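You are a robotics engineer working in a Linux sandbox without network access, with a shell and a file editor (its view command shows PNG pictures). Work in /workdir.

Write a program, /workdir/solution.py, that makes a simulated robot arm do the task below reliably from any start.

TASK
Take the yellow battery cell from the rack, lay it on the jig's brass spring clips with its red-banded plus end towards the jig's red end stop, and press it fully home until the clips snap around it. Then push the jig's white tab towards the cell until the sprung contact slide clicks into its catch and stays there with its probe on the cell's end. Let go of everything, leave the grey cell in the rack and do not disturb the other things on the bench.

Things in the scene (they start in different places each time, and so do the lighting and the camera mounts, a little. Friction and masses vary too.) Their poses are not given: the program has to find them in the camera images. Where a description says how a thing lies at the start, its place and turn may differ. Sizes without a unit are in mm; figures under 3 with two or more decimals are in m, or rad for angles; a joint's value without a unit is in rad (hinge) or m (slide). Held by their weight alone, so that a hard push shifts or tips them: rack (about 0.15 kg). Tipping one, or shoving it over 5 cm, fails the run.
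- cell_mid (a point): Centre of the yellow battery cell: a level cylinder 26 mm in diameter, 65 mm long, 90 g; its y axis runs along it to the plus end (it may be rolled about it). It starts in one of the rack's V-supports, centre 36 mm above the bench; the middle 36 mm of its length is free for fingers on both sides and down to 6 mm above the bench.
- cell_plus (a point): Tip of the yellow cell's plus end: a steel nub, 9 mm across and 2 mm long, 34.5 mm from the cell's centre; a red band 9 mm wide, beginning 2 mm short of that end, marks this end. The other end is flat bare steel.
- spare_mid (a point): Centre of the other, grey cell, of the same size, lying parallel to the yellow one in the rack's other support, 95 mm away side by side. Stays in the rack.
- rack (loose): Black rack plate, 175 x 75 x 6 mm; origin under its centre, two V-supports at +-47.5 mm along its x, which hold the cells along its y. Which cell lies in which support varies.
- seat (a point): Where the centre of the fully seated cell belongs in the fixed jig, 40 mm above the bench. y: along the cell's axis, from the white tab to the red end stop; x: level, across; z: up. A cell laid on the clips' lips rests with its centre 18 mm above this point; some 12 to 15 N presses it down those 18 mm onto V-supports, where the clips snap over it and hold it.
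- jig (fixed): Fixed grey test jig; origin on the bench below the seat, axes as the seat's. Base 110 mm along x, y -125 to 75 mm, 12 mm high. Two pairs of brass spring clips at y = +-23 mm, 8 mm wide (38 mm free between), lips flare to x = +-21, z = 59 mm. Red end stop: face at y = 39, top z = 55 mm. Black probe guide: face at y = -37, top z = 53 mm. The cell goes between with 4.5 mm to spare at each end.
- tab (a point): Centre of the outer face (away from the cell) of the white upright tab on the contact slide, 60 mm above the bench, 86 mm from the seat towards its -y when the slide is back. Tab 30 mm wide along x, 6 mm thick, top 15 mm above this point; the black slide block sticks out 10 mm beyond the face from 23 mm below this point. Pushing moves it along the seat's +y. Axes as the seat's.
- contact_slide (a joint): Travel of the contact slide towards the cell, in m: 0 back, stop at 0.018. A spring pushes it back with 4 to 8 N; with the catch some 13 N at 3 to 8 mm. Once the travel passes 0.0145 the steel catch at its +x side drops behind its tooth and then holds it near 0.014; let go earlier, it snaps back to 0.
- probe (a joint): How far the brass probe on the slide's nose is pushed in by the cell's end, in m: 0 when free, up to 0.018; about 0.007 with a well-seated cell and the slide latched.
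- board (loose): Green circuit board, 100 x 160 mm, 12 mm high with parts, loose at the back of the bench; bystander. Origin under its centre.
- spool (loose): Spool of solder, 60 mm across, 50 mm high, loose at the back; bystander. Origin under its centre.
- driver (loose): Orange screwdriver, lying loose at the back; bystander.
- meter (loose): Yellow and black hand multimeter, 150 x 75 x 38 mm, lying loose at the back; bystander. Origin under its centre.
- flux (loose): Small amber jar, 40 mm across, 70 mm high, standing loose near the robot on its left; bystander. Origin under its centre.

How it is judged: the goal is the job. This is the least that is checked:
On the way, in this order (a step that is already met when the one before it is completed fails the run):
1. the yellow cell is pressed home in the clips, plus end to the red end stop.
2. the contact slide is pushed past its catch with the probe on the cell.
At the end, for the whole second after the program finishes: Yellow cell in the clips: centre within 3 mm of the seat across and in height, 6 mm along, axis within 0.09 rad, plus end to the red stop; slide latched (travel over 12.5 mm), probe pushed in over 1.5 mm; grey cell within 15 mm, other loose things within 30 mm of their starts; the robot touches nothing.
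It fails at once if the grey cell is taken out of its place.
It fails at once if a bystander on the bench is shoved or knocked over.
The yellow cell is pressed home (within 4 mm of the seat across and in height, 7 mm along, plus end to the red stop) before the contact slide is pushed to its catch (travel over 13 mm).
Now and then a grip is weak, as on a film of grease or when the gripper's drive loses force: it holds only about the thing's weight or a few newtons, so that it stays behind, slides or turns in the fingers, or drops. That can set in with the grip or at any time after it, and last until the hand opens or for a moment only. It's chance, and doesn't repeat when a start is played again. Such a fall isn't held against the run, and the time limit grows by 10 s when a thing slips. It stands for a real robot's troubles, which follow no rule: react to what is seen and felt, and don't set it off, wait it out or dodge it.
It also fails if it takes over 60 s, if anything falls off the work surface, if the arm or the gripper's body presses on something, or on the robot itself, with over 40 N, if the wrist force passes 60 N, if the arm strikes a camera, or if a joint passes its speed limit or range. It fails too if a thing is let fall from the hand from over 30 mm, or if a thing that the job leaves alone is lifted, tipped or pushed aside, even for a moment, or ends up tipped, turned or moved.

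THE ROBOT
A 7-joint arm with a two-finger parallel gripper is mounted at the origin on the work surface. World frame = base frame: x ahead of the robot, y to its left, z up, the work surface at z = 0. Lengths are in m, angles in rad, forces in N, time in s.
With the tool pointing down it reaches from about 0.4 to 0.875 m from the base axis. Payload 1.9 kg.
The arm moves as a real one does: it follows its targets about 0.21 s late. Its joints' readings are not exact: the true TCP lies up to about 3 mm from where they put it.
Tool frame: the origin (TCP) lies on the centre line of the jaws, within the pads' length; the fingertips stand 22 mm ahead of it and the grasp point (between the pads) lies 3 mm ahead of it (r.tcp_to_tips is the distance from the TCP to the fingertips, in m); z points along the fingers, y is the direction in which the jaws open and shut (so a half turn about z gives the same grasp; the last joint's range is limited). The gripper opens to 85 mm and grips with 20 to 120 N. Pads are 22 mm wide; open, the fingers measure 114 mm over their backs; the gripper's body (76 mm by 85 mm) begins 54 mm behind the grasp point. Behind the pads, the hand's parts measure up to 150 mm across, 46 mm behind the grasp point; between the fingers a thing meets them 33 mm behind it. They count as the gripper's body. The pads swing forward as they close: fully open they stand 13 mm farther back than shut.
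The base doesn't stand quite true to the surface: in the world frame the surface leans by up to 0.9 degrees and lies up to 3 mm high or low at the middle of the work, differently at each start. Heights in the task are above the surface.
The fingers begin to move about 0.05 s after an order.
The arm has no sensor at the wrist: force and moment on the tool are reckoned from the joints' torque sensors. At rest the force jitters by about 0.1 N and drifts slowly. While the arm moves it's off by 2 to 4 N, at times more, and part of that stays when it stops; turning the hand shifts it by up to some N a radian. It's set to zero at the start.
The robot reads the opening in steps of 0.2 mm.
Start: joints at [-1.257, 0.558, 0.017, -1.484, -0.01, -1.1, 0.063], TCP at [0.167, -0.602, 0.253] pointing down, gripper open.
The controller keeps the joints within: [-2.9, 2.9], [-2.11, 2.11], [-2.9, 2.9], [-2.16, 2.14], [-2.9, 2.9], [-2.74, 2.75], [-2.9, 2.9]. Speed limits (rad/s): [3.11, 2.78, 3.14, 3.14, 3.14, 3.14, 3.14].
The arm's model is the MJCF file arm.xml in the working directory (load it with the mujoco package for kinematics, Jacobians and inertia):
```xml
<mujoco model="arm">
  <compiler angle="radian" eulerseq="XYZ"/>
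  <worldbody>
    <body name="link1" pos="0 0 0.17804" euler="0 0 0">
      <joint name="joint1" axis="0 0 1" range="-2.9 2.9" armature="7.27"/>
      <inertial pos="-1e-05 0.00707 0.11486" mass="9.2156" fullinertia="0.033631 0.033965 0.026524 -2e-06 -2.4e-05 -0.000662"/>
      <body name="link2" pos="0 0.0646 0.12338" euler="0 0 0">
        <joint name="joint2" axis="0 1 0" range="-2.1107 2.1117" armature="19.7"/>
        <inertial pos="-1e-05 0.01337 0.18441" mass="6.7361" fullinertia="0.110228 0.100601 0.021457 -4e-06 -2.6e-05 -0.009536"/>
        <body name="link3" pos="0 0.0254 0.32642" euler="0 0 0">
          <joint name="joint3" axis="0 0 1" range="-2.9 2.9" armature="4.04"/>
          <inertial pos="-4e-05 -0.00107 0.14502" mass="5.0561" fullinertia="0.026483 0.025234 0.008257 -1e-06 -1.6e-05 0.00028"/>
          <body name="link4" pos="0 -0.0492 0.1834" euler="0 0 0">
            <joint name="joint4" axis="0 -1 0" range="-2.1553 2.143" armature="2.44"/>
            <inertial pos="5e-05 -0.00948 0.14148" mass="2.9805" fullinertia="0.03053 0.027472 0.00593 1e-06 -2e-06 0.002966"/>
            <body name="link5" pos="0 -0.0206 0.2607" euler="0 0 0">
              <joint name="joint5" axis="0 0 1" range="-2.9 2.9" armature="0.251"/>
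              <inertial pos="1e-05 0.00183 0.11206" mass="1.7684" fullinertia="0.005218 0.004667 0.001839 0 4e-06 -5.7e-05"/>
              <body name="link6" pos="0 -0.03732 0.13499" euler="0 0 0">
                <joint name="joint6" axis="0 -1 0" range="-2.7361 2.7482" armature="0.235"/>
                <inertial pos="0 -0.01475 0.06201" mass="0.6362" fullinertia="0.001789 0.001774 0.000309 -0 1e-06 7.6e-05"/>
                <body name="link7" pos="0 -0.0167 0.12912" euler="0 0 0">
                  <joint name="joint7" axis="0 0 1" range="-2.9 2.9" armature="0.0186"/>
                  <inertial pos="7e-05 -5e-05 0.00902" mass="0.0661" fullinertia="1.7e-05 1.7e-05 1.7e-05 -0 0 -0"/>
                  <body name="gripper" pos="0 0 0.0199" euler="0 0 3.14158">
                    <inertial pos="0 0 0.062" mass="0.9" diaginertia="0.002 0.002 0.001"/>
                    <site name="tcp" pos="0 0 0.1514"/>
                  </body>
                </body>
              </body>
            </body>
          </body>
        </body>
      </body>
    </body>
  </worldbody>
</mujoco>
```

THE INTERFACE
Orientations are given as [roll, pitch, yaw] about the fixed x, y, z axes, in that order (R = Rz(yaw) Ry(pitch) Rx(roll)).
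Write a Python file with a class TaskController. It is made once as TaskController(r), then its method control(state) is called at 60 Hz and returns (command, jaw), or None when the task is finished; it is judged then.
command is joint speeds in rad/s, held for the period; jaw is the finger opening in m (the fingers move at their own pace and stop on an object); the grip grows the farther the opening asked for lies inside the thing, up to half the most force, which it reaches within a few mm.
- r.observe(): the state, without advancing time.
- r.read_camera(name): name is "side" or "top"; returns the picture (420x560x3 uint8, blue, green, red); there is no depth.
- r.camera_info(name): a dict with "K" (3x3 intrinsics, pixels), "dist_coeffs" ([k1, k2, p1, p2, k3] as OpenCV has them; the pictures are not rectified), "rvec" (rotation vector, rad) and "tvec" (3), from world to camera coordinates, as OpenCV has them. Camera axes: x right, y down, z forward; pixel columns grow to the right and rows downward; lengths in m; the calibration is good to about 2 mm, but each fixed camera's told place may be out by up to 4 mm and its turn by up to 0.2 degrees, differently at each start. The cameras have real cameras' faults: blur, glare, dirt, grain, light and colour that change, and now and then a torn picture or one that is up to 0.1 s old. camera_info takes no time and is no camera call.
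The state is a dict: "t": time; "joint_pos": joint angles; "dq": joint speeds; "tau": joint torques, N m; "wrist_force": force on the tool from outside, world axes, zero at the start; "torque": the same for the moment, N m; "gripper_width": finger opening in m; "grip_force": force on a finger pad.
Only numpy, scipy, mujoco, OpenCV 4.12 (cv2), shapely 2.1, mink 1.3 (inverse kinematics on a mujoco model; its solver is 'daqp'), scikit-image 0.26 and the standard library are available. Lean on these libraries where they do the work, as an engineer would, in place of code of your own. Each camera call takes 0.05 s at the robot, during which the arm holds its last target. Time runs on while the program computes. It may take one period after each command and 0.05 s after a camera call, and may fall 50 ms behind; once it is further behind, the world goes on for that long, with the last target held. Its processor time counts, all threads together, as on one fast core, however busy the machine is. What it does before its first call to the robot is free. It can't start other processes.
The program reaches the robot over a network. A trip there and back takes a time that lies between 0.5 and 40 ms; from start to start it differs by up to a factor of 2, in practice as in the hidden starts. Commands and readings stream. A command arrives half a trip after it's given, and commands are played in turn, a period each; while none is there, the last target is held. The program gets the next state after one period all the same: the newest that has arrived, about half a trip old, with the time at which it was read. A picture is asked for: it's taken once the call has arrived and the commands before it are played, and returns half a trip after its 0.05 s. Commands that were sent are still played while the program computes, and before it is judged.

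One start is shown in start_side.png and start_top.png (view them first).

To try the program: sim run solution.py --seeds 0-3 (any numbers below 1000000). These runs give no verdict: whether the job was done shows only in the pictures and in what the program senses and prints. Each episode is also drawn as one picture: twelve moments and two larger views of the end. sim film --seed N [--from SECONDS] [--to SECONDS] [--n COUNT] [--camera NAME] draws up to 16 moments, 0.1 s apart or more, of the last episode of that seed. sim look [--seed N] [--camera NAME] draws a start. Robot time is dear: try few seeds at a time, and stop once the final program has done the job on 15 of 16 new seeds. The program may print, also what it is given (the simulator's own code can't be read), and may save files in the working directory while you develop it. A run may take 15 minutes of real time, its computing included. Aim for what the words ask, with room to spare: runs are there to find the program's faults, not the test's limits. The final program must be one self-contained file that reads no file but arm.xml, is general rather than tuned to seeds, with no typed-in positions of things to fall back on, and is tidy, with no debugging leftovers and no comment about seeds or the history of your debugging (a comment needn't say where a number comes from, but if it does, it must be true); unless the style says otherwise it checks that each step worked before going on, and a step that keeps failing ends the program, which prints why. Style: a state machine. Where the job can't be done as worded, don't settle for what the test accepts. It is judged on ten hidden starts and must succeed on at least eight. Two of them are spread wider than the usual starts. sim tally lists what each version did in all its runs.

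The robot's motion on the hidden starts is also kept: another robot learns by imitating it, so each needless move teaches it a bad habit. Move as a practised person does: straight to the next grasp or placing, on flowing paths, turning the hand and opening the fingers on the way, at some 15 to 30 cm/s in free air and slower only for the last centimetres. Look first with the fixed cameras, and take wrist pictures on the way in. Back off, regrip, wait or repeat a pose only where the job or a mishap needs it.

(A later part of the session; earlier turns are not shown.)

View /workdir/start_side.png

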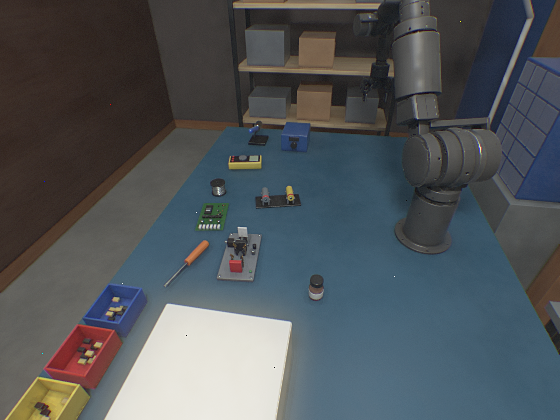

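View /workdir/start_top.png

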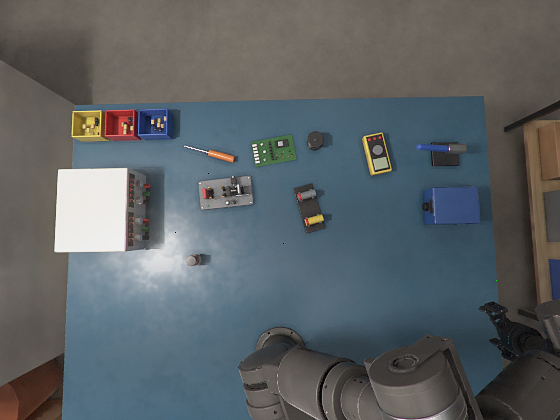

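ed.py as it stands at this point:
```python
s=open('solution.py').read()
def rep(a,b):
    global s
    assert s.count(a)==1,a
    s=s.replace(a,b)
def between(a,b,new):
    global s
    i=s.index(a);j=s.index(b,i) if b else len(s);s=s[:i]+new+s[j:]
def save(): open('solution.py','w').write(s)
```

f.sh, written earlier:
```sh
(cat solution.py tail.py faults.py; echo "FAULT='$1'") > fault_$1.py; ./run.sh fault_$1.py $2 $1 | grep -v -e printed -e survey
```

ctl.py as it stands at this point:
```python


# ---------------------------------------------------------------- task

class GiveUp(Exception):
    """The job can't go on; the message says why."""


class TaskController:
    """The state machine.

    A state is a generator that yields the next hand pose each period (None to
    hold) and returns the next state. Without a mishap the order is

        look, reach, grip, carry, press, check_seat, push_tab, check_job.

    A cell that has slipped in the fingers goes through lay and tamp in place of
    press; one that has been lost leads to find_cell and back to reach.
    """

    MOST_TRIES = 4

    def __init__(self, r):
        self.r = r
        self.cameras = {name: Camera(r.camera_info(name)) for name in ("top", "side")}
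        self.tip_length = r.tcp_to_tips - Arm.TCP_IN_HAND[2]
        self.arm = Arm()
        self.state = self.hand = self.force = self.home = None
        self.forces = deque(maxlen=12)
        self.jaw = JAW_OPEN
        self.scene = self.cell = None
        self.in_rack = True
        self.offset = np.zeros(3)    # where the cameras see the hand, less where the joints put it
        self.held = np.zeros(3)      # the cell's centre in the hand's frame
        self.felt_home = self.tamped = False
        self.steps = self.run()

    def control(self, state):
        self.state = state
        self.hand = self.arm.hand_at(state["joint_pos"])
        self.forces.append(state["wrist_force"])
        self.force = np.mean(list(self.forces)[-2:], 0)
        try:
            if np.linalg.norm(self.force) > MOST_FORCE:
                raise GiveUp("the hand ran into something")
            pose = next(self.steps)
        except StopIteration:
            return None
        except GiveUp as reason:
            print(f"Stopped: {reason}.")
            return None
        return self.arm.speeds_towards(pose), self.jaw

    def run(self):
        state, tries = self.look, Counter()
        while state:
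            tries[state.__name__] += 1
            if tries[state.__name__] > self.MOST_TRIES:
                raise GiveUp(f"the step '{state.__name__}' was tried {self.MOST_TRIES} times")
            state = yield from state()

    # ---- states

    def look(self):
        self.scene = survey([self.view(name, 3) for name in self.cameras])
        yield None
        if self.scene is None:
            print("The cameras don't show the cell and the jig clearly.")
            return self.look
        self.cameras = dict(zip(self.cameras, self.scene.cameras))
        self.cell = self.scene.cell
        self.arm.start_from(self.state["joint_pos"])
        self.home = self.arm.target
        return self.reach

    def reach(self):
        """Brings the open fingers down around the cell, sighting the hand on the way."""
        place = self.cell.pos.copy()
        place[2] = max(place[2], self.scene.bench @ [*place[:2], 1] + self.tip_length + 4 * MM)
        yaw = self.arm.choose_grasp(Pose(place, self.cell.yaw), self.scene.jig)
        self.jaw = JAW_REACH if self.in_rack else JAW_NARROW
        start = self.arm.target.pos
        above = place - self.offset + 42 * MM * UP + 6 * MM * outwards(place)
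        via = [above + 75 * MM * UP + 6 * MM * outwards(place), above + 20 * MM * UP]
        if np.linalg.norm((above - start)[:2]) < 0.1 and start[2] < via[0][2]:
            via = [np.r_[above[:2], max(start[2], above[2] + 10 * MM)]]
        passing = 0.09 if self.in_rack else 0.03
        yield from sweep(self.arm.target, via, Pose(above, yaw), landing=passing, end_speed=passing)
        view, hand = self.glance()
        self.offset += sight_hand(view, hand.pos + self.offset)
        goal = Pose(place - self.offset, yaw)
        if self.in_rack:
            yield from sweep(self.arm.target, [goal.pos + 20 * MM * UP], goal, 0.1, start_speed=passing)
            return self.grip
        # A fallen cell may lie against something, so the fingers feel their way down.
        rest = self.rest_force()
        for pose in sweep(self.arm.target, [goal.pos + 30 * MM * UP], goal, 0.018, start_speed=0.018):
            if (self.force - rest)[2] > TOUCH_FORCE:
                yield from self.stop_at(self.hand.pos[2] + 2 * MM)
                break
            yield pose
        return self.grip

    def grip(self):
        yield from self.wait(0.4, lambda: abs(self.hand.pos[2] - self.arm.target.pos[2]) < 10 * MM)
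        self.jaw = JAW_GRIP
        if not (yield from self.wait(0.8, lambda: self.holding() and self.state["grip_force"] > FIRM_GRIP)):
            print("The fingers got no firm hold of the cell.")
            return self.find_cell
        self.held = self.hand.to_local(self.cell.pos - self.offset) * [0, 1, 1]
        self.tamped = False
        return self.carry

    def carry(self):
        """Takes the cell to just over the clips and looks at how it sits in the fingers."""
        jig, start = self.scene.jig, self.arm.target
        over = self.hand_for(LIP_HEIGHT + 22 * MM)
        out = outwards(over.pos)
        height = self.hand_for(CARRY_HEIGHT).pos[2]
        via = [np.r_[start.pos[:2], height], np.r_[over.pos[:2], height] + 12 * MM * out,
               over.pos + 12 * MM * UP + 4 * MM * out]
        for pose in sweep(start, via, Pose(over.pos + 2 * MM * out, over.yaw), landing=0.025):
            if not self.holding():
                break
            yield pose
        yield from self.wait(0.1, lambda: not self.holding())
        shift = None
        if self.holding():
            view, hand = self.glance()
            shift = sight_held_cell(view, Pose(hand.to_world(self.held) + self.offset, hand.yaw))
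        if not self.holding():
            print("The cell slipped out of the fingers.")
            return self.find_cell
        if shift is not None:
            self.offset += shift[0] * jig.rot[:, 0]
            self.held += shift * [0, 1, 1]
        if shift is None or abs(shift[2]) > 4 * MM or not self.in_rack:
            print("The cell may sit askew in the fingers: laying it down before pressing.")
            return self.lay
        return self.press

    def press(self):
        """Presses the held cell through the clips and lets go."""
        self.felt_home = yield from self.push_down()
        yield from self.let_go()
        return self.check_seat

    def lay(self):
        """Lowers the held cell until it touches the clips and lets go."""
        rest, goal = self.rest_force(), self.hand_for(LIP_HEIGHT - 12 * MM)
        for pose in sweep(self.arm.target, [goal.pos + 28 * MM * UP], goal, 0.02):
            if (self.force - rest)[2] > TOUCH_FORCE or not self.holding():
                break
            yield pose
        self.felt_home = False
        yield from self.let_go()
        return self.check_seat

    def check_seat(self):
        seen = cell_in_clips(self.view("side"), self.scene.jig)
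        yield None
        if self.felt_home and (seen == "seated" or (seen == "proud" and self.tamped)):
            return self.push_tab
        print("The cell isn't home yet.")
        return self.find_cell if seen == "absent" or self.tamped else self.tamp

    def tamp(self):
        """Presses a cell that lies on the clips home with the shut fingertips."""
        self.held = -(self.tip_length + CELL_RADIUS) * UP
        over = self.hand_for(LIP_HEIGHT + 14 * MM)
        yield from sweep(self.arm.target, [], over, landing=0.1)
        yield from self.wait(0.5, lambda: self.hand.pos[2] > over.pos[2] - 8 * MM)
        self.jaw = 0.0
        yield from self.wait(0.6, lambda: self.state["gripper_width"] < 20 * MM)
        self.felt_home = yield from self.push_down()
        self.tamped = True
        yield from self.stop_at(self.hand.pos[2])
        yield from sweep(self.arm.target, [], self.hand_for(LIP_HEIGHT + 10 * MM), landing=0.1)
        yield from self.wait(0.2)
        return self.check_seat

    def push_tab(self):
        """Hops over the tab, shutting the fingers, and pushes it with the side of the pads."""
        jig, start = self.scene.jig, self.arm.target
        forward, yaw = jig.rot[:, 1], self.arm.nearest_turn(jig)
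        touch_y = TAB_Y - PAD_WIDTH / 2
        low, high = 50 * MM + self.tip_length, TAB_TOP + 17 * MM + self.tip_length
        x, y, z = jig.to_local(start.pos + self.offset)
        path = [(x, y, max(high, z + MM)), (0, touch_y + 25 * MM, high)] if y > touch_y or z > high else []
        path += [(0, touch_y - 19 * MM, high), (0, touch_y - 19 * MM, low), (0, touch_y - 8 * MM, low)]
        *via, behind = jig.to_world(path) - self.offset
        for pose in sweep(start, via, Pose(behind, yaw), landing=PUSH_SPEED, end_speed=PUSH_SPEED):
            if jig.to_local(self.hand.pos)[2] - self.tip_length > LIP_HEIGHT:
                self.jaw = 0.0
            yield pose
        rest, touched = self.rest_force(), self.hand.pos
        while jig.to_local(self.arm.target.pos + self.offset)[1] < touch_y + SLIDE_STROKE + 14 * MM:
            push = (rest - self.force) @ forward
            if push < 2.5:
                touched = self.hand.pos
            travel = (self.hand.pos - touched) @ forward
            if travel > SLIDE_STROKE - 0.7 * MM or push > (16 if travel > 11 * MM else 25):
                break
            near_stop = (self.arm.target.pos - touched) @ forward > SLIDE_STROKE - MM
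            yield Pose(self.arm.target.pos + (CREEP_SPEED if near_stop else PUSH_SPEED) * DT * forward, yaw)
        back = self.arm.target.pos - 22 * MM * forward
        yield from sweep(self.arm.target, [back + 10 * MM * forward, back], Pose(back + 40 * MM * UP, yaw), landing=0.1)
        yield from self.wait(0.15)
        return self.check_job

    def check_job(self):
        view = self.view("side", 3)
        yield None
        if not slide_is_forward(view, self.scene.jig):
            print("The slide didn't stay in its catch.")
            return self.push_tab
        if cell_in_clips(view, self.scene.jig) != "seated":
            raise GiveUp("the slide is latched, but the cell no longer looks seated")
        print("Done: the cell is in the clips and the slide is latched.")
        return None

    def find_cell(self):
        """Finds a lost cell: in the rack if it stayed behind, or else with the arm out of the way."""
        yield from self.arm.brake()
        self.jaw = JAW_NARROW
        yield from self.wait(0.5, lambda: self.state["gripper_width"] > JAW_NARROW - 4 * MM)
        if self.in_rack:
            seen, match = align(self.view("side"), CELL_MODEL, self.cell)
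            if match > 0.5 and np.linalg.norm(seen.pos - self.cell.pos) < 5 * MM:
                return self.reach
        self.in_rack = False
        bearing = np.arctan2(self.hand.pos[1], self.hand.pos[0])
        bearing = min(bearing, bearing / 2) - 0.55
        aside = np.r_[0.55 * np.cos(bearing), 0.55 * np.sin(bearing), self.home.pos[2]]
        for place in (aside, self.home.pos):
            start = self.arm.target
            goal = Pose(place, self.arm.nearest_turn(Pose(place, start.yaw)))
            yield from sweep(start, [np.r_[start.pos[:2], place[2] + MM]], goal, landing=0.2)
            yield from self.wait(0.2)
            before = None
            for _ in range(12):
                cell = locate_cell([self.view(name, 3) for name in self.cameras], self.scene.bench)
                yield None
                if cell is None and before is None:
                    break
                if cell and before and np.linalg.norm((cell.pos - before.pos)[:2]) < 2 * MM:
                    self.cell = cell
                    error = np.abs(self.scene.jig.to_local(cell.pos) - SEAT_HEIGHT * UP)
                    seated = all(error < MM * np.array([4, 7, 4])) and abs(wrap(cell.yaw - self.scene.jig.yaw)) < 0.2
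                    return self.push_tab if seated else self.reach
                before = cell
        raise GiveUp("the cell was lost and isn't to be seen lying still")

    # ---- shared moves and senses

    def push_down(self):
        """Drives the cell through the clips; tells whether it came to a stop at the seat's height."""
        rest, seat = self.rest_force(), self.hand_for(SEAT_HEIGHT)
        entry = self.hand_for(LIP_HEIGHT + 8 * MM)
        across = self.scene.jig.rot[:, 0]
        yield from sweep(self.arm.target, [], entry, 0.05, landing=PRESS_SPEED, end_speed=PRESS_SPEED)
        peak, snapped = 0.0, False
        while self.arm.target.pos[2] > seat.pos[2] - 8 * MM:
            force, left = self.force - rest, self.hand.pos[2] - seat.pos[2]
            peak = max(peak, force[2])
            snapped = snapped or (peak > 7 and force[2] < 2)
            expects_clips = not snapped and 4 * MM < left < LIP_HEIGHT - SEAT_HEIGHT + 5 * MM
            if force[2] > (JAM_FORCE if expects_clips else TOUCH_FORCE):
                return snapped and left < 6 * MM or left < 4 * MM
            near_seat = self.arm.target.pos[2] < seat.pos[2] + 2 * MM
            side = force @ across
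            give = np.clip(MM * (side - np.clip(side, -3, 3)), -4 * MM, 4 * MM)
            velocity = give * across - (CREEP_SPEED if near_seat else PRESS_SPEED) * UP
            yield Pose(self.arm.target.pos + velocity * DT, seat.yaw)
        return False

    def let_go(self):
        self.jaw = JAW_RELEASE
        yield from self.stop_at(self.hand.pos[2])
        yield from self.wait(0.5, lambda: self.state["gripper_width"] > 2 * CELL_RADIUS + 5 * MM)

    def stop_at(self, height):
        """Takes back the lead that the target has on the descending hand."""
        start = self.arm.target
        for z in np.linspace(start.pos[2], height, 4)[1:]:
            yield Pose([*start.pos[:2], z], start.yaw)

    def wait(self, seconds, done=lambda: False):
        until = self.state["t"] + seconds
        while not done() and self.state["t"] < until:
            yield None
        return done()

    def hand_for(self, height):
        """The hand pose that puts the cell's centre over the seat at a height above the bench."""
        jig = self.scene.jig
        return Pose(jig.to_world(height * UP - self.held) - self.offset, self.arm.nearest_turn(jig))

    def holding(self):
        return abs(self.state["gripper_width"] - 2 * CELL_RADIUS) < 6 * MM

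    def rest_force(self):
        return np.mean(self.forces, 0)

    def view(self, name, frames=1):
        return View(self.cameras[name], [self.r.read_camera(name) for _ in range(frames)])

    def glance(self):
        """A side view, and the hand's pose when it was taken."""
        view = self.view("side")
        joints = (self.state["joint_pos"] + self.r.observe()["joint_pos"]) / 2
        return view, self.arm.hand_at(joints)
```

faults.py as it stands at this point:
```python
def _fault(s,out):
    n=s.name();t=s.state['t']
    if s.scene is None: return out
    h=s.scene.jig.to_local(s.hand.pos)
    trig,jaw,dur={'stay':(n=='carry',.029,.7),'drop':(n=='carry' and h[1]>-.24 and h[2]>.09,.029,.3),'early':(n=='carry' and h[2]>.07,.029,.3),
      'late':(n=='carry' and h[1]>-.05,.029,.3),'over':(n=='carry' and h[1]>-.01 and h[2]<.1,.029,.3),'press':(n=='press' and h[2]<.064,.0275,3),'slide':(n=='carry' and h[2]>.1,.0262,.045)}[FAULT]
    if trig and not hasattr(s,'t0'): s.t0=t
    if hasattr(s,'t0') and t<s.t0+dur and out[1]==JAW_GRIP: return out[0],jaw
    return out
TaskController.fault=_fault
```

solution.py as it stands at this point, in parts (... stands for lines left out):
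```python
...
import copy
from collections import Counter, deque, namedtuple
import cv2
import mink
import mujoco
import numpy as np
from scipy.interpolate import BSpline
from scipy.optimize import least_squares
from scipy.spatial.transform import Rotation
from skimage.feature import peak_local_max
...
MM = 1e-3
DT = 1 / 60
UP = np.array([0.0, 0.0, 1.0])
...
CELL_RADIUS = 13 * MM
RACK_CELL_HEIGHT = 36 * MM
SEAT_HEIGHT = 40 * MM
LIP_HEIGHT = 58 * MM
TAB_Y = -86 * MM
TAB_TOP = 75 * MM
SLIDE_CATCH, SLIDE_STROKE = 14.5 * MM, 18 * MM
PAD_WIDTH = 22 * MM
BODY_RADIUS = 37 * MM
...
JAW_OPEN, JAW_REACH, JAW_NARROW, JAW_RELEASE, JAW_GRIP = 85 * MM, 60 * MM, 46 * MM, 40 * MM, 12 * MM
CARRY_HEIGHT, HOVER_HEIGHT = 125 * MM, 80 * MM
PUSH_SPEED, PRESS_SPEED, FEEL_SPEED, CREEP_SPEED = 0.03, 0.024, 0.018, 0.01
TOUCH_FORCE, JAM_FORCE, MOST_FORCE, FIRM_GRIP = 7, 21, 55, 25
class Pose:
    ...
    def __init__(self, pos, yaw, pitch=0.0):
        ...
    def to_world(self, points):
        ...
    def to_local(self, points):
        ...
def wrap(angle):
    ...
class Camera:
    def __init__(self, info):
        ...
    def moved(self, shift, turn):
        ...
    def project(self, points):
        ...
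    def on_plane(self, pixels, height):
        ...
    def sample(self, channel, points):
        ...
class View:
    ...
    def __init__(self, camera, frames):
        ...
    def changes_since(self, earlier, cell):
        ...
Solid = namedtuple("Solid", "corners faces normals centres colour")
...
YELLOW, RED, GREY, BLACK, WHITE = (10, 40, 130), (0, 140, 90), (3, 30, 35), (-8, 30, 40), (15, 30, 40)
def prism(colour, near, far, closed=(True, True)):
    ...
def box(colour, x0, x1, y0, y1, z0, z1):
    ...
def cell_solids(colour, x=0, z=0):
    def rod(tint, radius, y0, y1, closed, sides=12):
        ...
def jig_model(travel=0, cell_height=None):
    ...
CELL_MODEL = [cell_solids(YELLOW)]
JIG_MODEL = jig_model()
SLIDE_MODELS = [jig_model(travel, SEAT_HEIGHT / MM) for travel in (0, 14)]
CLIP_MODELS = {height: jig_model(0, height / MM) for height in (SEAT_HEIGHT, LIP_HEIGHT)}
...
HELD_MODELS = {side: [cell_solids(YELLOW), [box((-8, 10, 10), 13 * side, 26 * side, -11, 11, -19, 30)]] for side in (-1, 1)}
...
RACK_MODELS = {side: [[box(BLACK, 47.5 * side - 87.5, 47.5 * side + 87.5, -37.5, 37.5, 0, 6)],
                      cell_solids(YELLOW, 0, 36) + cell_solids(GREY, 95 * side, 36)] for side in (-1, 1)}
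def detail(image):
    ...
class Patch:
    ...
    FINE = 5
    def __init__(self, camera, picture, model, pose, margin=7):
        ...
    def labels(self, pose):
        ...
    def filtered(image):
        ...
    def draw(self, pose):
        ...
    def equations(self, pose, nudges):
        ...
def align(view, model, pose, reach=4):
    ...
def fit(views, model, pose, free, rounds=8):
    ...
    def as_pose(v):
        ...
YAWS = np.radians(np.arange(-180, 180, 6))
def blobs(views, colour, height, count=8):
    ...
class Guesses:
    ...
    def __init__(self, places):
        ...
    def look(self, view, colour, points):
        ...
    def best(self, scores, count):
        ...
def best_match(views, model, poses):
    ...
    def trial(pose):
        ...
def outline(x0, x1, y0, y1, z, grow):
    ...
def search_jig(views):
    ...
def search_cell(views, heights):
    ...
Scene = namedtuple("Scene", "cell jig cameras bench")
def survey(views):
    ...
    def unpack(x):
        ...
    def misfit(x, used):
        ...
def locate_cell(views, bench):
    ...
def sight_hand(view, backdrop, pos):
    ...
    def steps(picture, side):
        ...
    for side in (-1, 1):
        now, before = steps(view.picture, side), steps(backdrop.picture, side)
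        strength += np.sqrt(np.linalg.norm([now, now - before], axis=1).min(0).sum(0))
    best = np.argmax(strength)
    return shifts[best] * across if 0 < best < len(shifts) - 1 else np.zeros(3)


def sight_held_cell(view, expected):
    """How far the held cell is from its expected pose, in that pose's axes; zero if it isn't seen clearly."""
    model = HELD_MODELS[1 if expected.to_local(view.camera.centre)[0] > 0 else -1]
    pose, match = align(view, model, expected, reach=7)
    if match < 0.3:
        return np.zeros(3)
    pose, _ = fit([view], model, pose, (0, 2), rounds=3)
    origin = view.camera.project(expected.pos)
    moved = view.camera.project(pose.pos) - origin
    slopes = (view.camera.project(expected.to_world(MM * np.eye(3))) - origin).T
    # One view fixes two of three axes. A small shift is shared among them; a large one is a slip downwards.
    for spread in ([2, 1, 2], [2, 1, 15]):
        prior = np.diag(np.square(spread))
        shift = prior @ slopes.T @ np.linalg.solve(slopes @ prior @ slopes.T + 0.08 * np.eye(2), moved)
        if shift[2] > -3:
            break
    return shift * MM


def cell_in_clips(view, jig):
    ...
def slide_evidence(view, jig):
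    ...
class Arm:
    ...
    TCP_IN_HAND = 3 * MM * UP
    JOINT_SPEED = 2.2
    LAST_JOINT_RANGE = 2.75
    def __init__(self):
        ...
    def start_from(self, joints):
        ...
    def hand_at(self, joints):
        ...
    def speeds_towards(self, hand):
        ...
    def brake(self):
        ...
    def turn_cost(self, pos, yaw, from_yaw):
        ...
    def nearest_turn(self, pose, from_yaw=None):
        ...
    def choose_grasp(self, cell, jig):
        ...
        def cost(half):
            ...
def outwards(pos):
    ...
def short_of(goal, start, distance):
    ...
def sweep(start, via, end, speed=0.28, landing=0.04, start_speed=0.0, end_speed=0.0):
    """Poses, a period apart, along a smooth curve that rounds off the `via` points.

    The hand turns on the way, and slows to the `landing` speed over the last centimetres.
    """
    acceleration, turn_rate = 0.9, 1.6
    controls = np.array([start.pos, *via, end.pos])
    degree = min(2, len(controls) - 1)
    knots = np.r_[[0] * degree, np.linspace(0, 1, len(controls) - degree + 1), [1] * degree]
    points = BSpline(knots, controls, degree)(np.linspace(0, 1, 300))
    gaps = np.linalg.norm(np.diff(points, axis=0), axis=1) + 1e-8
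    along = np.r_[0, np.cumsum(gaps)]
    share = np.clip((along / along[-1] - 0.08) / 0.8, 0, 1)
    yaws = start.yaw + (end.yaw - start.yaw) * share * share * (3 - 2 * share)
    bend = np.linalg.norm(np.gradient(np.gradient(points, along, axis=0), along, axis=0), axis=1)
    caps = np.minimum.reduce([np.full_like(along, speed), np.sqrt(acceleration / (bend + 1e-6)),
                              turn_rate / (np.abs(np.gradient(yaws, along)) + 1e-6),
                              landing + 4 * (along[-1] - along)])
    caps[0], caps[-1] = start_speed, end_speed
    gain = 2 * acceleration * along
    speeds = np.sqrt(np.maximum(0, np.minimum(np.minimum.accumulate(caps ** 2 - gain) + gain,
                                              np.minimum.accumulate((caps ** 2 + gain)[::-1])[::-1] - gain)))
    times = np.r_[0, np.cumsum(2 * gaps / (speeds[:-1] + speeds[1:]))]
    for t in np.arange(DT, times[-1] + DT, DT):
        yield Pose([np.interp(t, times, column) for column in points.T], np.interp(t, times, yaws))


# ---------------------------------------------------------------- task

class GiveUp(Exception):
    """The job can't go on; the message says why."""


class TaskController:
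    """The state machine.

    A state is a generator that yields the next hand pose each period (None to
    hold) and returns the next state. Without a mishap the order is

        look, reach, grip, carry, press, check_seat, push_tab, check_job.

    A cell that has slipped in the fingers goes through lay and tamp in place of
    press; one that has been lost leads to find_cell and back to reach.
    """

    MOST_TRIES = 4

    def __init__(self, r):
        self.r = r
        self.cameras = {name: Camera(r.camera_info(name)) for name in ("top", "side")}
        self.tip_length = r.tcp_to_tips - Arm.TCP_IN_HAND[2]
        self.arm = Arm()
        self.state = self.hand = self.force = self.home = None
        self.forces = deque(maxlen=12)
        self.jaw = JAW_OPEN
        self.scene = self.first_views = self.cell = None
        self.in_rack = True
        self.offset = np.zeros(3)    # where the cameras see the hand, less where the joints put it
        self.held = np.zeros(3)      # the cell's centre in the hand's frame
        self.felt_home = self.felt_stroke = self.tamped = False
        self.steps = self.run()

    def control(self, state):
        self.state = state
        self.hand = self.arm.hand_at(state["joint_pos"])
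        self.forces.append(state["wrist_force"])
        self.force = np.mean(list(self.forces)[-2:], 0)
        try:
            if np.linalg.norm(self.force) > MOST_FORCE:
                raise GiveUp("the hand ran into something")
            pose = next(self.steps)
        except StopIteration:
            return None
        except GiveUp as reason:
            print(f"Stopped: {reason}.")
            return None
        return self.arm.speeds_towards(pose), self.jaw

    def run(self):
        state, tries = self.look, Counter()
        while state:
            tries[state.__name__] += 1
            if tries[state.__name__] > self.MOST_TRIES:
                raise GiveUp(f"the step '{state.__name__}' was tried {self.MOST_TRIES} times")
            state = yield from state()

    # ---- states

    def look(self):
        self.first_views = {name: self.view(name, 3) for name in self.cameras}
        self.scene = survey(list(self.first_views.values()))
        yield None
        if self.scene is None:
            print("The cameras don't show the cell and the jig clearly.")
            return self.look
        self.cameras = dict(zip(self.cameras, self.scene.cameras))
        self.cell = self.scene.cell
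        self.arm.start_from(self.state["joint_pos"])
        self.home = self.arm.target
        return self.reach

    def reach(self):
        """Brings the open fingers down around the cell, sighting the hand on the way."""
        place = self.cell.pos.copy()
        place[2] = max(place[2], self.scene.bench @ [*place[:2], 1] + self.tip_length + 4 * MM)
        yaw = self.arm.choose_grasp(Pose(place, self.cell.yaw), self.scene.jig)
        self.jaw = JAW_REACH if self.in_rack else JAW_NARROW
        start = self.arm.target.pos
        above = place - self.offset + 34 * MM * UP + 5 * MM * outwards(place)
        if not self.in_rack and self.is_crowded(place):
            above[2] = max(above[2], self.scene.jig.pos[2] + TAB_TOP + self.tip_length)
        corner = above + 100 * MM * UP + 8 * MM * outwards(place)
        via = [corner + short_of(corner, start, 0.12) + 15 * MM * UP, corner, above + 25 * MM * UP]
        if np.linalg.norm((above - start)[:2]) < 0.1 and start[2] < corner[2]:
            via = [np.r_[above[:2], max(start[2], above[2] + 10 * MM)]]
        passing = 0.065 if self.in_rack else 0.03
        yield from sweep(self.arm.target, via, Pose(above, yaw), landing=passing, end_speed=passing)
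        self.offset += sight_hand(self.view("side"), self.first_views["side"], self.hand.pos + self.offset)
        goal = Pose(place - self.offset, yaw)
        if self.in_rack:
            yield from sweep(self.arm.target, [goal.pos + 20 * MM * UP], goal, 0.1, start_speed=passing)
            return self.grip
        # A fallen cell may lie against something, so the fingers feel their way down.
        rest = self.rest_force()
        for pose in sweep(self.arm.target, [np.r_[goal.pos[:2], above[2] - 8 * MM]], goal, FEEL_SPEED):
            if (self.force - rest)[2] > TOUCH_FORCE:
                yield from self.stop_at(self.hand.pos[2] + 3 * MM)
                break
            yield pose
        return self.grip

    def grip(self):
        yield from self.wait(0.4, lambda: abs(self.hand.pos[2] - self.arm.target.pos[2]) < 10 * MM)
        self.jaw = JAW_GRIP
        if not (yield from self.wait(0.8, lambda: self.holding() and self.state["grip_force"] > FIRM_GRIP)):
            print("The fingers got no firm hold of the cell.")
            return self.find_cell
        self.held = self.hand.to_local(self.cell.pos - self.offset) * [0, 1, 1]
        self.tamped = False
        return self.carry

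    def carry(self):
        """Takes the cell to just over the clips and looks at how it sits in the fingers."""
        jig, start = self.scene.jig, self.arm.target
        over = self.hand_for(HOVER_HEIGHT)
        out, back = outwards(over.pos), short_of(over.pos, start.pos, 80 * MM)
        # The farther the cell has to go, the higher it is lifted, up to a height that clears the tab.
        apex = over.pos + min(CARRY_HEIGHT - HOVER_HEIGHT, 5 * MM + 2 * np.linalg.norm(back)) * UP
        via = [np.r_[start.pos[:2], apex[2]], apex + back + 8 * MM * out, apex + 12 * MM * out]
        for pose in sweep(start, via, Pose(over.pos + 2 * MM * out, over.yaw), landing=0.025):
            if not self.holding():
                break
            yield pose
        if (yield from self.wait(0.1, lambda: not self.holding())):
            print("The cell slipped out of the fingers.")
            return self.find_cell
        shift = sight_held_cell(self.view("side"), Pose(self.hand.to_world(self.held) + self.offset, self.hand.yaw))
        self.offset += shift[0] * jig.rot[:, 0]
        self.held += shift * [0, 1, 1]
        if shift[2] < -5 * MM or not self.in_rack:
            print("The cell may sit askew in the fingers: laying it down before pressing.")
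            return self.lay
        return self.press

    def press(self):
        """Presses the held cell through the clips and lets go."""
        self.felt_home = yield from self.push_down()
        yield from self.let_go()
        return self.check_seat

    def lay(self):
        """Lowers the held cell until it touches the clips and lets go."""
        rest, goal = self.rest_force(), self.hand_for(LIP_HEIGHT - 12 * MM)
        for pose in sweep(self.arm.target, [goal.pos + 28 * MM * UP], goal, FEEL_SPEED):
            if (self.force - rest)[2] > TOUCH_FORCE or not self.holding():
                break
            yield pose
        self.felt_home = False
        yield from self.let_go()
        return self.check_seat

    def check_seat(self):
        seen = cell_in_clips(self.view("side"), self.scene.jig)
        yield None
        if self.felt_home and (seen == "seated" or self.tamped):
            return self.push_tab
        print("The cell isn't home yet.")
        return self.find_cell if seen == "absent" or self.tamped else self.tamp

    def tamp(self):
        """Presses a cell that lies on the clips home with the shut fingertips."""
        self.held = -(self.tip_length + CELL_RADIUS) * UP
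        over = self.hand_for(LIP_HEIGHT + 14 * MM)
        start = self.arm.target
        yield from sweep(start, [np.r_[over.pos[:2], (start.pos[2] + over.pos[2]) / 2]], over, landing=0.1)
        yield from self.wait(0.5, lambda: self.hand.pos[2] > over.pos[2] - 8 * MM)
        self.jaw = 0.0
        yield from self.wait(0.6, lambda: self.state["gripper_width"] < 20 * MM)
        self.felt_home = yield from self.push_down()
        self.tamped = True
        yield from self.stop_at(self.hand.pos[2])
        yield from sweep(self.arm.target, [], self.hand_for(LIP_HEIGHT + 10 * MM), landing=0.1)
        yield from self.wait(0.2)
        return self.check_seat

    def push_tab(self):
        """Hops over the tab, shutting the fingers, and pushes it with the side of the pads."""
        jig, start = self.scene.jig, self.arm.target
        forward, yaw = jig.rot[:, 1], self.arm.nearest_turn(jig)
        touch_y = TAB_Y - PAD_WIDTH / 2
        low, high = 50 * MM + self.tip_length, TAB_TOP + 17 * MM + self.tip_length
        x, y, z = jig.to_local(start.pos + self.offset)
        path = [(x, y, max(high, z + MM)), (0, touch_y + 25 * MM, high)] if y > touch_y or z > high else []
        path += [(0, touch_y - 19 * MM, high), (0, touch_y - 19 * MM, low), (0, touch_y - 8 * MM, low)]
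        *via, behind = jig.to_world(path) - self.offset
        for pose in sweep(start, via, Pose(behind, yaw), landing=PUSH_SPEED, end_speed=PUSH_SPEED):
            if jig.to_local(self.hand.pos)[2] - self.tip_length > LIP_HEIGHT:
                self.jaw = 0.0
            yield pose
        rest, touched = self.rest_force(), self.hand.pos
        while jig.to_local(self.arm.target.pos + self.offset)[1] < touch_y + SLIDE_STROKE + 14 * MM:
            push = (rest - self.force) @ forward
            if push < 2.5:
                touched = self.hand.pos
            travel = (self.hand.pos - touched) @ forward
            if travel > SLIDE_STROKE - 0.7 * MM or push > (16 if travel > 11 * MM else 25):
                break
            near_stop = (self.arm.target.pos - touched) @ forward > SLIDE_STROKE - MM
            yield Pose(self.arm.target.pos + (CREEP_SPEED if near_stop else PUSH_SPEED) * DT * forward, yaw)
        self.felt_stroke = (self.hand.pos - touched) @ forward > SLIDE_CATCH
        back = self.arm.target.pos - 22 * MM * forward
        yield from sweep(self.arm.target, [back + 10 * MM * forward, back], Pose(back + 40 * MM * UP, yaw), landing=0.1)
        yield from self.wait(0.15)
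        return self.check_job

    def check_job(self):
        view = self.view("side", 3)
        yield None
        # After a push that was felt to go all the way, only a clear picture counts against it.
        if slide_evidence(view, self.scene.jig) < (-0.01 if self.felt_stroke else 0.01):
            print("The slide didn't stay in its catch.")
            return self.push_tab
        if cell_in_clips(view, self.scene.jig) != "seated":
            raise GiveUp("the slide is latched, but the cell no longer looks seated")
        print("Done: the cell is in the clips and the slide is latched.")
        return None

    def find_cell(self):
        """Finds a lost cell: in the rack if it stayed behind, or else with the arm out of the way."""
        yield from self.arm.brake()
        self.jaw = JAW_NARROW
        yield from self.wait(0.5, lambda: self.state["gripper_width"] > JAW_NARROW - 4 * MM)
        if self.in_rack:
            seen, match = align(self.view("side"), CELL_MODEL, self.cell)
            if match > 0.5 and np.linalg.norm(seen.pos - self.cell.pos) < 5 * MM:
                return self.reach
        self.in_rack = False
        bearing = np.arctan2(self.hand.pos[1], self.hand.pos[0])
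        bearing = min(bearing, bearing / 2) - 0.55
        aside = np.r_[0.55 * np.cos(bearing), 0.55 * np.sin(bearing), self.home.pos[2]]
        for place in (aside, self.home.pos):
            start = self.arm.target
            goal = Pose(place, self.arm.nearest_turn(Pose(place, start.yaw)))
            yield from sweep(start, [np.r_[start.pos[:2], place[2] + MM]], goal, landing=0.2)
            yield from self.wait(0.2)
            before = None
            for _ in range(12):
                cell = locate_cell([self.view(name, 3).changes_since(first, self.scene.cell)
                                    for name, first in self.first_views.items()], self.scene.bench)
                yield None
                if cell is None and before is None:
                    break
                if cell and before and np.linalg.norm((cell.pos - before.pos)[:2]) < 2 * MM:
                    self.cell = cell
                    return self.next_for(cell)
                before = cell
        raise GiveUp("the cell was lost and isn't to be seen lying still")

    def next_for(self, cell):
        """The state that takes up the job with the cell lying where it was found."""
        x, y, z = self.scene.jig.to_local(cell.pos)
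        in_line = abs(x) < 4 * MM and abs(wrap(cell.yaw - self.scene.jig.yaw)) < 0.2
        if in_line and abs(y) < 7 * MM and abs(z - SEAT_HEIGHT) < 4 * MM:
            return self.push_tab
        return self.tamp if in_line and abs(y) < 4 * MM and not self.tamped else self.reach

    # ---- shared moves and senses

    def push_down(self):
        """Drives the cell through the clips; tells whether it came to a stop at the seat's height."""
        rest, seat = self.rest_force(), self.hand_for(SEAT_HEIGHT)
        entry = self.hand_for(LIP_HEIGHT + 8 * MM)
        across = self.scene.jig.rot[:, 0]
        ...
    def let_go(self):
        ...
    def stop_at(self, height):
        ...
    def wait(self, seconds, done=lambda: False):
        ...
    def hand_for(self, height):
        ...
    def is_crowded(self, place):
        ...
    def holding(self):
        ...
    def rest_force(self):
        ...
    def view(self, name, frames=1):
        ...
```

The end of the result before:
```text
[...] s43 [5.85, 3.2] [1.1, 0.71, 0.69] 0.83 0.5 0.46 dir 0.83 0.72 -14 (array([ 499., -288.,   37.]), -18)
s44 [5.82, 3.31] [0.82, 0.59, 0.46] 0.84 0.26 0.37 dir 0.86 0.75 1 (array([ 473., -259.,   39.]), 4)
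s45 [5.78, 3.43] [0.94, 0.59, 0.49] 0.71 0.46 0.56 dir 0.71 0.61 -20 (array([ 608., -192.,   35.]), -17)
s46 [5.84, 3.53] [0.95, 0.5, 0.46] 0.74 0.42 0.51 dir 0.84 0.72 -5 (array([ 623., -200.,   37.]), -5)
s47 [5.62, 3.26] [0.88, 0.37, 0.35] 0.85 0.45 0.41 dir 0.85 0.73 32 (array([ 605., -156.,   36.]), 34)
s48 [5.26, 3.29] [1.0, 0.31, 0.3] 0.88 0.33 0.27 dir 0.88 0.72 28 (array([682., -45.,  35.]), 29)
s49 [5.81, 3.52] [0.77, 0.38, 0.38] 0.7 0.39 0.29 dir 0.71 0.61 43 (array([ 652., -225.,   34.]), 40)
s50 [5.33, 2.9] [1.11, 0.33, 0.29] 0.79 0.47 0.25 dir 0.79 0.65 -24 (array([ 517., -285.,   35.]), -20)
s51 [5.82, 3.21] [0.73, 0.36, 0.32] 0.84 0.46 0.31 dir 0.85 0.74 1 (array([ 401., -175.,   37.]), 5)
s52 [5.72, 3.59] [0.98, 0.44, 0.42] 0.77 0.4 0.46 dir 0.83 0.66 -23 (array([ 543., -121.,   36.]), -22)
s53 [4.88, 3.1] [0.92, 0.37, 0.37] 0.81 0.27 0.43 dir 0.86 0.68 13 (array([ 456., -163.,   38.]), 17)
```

```bash
cd /workdir; python - <<'E'
from ed import *
between("        if in_line and abs(y) < 7","\n    # ---- shared",'''        if in_line and abs(y) < 7 * MM and z < SEAT_HEIGHT + 7 * MM:
            return self.push_tab if self.tamped else self.tamp
        return self.tamp if in_line and abs(y) < 4 * MM and not self.tamped else self.reach
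''')
between('''            seen, match = align(self.view("side")''',"        self.in_rack = False",'''            view = self.view("side")
            seen, match = align(view, CELL_MODEL, self.cell)
            seen, _ = fit([view], CELL_MODEL, seen, (0, 1))
            if match > 0.5 and np.linalg.norm(seen.pos - self.scene.cell.pos) < 5 * MM:
                self.cell = seen
                return self.reach
''')
rep("self.wait(0.8, lambda: self.holding()","self.wait(0.6, lambda: self.holding()")
rep("MOST_TRIES = 4","MOST_TRIES = 5")
rep("def sight_held_cell(view, expected):","def sight_held_cell(view, expected, doubt_along):")
rep('''in that pose's axes; zero if it isn't seen clearly."""''','''in that pose's axes; zero if it isn't seen clearly.

    `doubt_along` is the expected error along the cell's axis, in mm.
    """''')
rep("([2, 1, 2], [2, 1, 15])","([2, doubt_along, 2], [2, doubt_along, 15])")
rep('''        shift = sight_held_cell(self.view("side"), Pose(self.hand.to_world(self.held) + self.offset, self.hand.yaw))
''','''        # Along the cell, the cameras' error cancels between pick and place unless the cell is turned.
        expected = Pose(self.hand.to_world(self.held) + self.offset, self.hand.yaw)
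        shift = sight_held_cell(self.view("side"), expected, 1 + 4 * abs(np.sin((jig.yaw - self.cell.yaw) / 2)))
''')
save()
E
python - <<'E'
s=open('/workdir/faults.py').read()
s=s.replace("(n=='carry' and h[2]>.1,.0262,.045)","(n=='carry' and h[2]>.1,.027,.075)")
open('/workdir/faults.py','w').write(s)
E
bash f.sh drop 18; bash f.sh early 22-23; bash f.sh late 24-26; bash f.sh slide 27-28
```

```text
seed 18: ran (24.67 s, 0.79 s of it while the program computed)
  peaks (forces smoothed over 0.04 s; joint_speed as a share of its limit): {'wrist_N': 26.98, 'joint_speed': 0.38}
        sight_hand [-0.2 -0.   0. ]
    The cell slipped out of the fingers.
        locate_cell [480.7  48.7  13. ] -2.0 1
        locate_cell [480.7  48.6  13.1] -2.0 1
        sight_hand [ 1.7  0.4 -0. ]
        sight_held_cell [-0.5  0.1 -0.4]
    The cell may sit askew in the fingers: laying it down before pressing.
    The cell isn't home yet.
    Done: the cell is in the clips and the slide is latched.
        reach@0.6(3N) grip@3.8(2N) carry@4.1(12N) find_cell@5.7(3N) reach@9.5(3N) grip@13.3(12N) carry@13.6(33N) lay@15.4(10N) check_seat@16.9(2N) tamp@17.0(25N) check_seat@19.8(2N) push_tab@19.9(19N) check_job@23.1(1N) end@23.3(1N)
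        tamp bottom [ 0.8  1.5 73.9] [-2.  -0.7 24.5] held [ -0.  -0. -32.]
seed 18 drawn, picture: /workdir/pics/film_65_18.png
1 run
seed 22: ran (27.14 s, 0.57 s of it while the program computed)
  peaks (forces smoothed over 0.04 s; joint_speed as a share of its limit): {'wrist_N': 26.18, 'joint_speed': 0.45}
        sight_hand [-2.4 -0.7  0. ]
    The cell slipped out of the fingers.
        locate_cell [546.9  26.4  13. ] -113.7 0
        locate_cell [546.9  26.3  12.9] -113.6 0
        sight_hand [ 0.5  0.1 -0. ]
        sight_held_cell [ 1.2 -1.6  0.7]
    The cell may sit askew in the fingers: laying it down before pressing.
    The cell isn't home yet.
    Done: the cell is in the clips and the slide is latched.
        reach@0.7(2N) grip@4.2(3N) carry@4.6(12N) find_cell@5.5(2N) reach@8.8(3N) grip@14.8(12N) carry@15.0(31N) lay@17.3(9N) check_seat@19.1(3N) tamp@19.1(21N) check_seat@22.4(3N) push_tab@22.4(17N) check_job@25.7(2N) end@25.8(3N)
        tamp bottom [ 0.7  0.4 69.7] [-0.1  1.7 20.7] held [ -0.  -0. -32.]
seed 23: ran (25.2 s, 0.68 s of it while the program computed)
  peaks (forces smoothed over 0.04 s; joint_speed as a share of its limit): {'wrist_N': 18.65, 'joint_speed': 0.35}
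        sight_hand [-2.  -0.4  0. ]
    The cell slipped out of the fingers.
        locate_cell [ 783.2 -274.5   17.8] -17.7 0
        locate_cell [ 790.2 -277.7   15.3] -16.1 -0
        locate_cell [ 790.4 -277.8   15.5] -16.5 -0
        sight_hand [ 0.2  0.1 -0. ]
        sight_held_cell [ 1.9  0.9 -1.5]
    The cell may sit askew in the fingers: laying it down before pressing.
    The cell isn't home yet.
    Done: the cell is in the clips and the slide is latched.
        reach@0.7(3N) grip@3.7(3N) carry@4.1(13N) find_cell@5.0(3N) reach@8.6(4N) grip@12.9(8N) carry@13.2(15N) lay@15.9(10N) check_seat@17.4(2N) tamp@17.5(20N) check_seat@20.3(2N) push_tab@20.4(13N) check_job@23.7(1N) end@23.9(2N)
        tamp bottom [ 0.9  1.  74.4] [ 0.7 -6.3 18.5] held [ -0.  -0. -32.]
seed 22 drawn, picture: /workdir/pics/film_67_22.png
seed 23 drawn, picture: /workdir/pics/film_67_23.png
2 run
seed 24: ran (34.59 s, 0.87 s of it while the program computed)
  peaks (forces smoothed over 0.04 s; joint_speed as a share of its limit): {'wrist_N': 45.03, 'joint_speed': 0.35}
        sight_hand [-2.4 -0.7  0. ]
    The cell slipped out of the fingers.
        locate_cell [661.3 218.8  19.2] -2.9 2
        locate_cell [661.3 218.8  19.2] -2.9 2
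        sight_hand [ 0.4  0.2 -0. ]
    The fingers got no firm hold of the cell.
        locate_cell [640.9 218.8  18.4] -3.6 1
        locate_cell [640.9 218.8  18.5] -3.5 1
        sight_hand [ 0.2  0.1 -0. ]
        sight_held_cell [ 0.9  0.1 -0.2]
    The cell may sit askew in the fingers: laying it down before pressing.
    The cell isn't home yet.
    Done: the cell is in the clips and the slide is latched.
        reach@0.5(4N) grip@3.8(2N) carry@4.2(11N) find_cell@7.0(4N) reach@10.6(22N) grip@14.1(50N) find_cell@14.7(28N) reach@18.3(3N) grip@22.9(8N) carry@23.1(20N) lay@25.0(10N) check_seat@26.7(1N) tamp@26.8(24N) check_seat@29.8(2N) push_tab@29.8(18N) check_job@33.1(1N) end@33.2(2N)
        tamp bottom [ 0.6  1.2 71.6] [-2.5 -0.  24.1] held [ -0.  -0. -32.]
seed 25: ran (11.97 s, 0.42 s of it while the program computed)
  peaks (forces smoothed over 0.04 s; joint_speed as a share of its limit): {'wrist_N': 5.93, 'joint_speed': 0.33}
        sight_hand [-3.  -0.3  0. ]
    The cell slipped out of the fingers.
        locate_cell None
        locate_cell None
    Stopped: the cell was lost and isn't to be seen lying still.
        reach@0.5(4N) grip@3.1(6N) carry@3.4(8N) find_cell@5.5(3N) end@10.7(1N)
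seed 26: ran (14.84 s, 0.35 s of it while the program computed)
  peaks (forces smoothed over 0.04 s; joint_speed as a share of its limit): {'wrist_N': 52.97, 'joint_speed': 0.36}
        sight_hand [-3.1 -1.   0. ]
    The cell slipped out of the fingers.
        locate_cell [565.7 126.6  27.4] 104.2 -1
        locate_cell [565.7 126.6  27.5] 104.3 -1
        sight_hand [ 1.6  0.6 -0. ]
    Stopped: the hand ran into something.
        reach@0.5(3N) grip@4.1(2N) carry@4.4(10N) find_cell@6.2(45N) reach@9.5(19N) grip@13.4(62N)
seed 24 drawn, picture: /workdir/pics/film_70_24.png
seed 25 drawn, picture: /workdir/pics/film_70_25.png
seed 26 drawn, picture: /workdir/pics/film_70_26.png
3 run
seed 27: ran (25.13 s, 0.87 s of it while the program computed)
  peaks (forces smoothed over 0.04 s; joint_speed as a share of its limit): {'wrist_N': 35.97, 'joint_speed': 0.57}
        sight_hand [-1.9 -0.6  0. ]
    The cell slipped out of the fingers.
        locate_cell [383.  -19.6   5.8] -35.1 -3
        locate_cell [369.  -10.    9.8] -33.6 1
        locate_cell [365.4  -6.8  11.4] -34.1 0
        locate_cell [365.3  -6.7  11.4] -34.4 0
        sight_hand [ 2.   0.2 -0. ]
        sight_held_cell [1.3 0.5 0.1]
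    The cell may sit askew in the fingers: laying it down before pressing.
    The cell isn't home yet.
    Done: the cell is in the clips and the slide is latched.
        reach@0.6(4N) grip@4.0(4N) carry@4.3(11N) find_cell@5.1(3N) reach@9.4(4N) grip@13.5(8N) carry@13.7(37N) lay@15.7(12N) check_seat@17.3(2N) tamp@17.4(29N) check_seat@20.1(2N) push_tab@20.1(17N) check_job@23.6(2N) end@23.8(2N)
        tamp bottom [ 1.4  0.5 74.7] [-4.6 -0.2 28.8] held [ -0.  -0. -32.]
seed 28: ran (25.87 s, 0.53 s of it while the program computed)
  peaks (forces smoothed over 0.04 s; joint_speed as a share of its limit): {'wrist_N': 27.19, 'joint_speed': 0.4}
        sight_hand [-0.7 -0.1  0. ]
    The cell slipped out of the fingers.
        locate_cell [486.1 -38.3  13.6] 21.3 -1
        locate_cell [486.1 -38.3  13.6] 21.3 -1
        sight_hand [ 0.5  0.1 -0. ]
        sight_held_cell [-0.2  0.5 -0.4]
    The cell may sit askew in the fingers: laying it down before pressing.
    The cell isn't home yet.
    Done: the cell is in the clips and the slide is latched.
        reach@0.5(2N) grip@3.8(2N) carry@4.1(15N) find_cell@5.0(2N) reach@8.2(2N) grip@14.1(11N) carry@14.3(33N) lay@16.6(10N) check_seat@18.2(1N) tamp@18.3(20N) check_seat@21.1(1N) push_tab@21.2(19N) check_job@24.3(1N) end@24.5(1N)
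        tamp bottom [ 0.4  1.5 73.5] [-2.8 -2.1 19.8] held [ -0.  -0. -32.]
seed 27 drawn, picture: /workdir/pics/film_72_27.png
seed 28 drawn, picture: /workdir/pics/film_72_28.png
2 run
```

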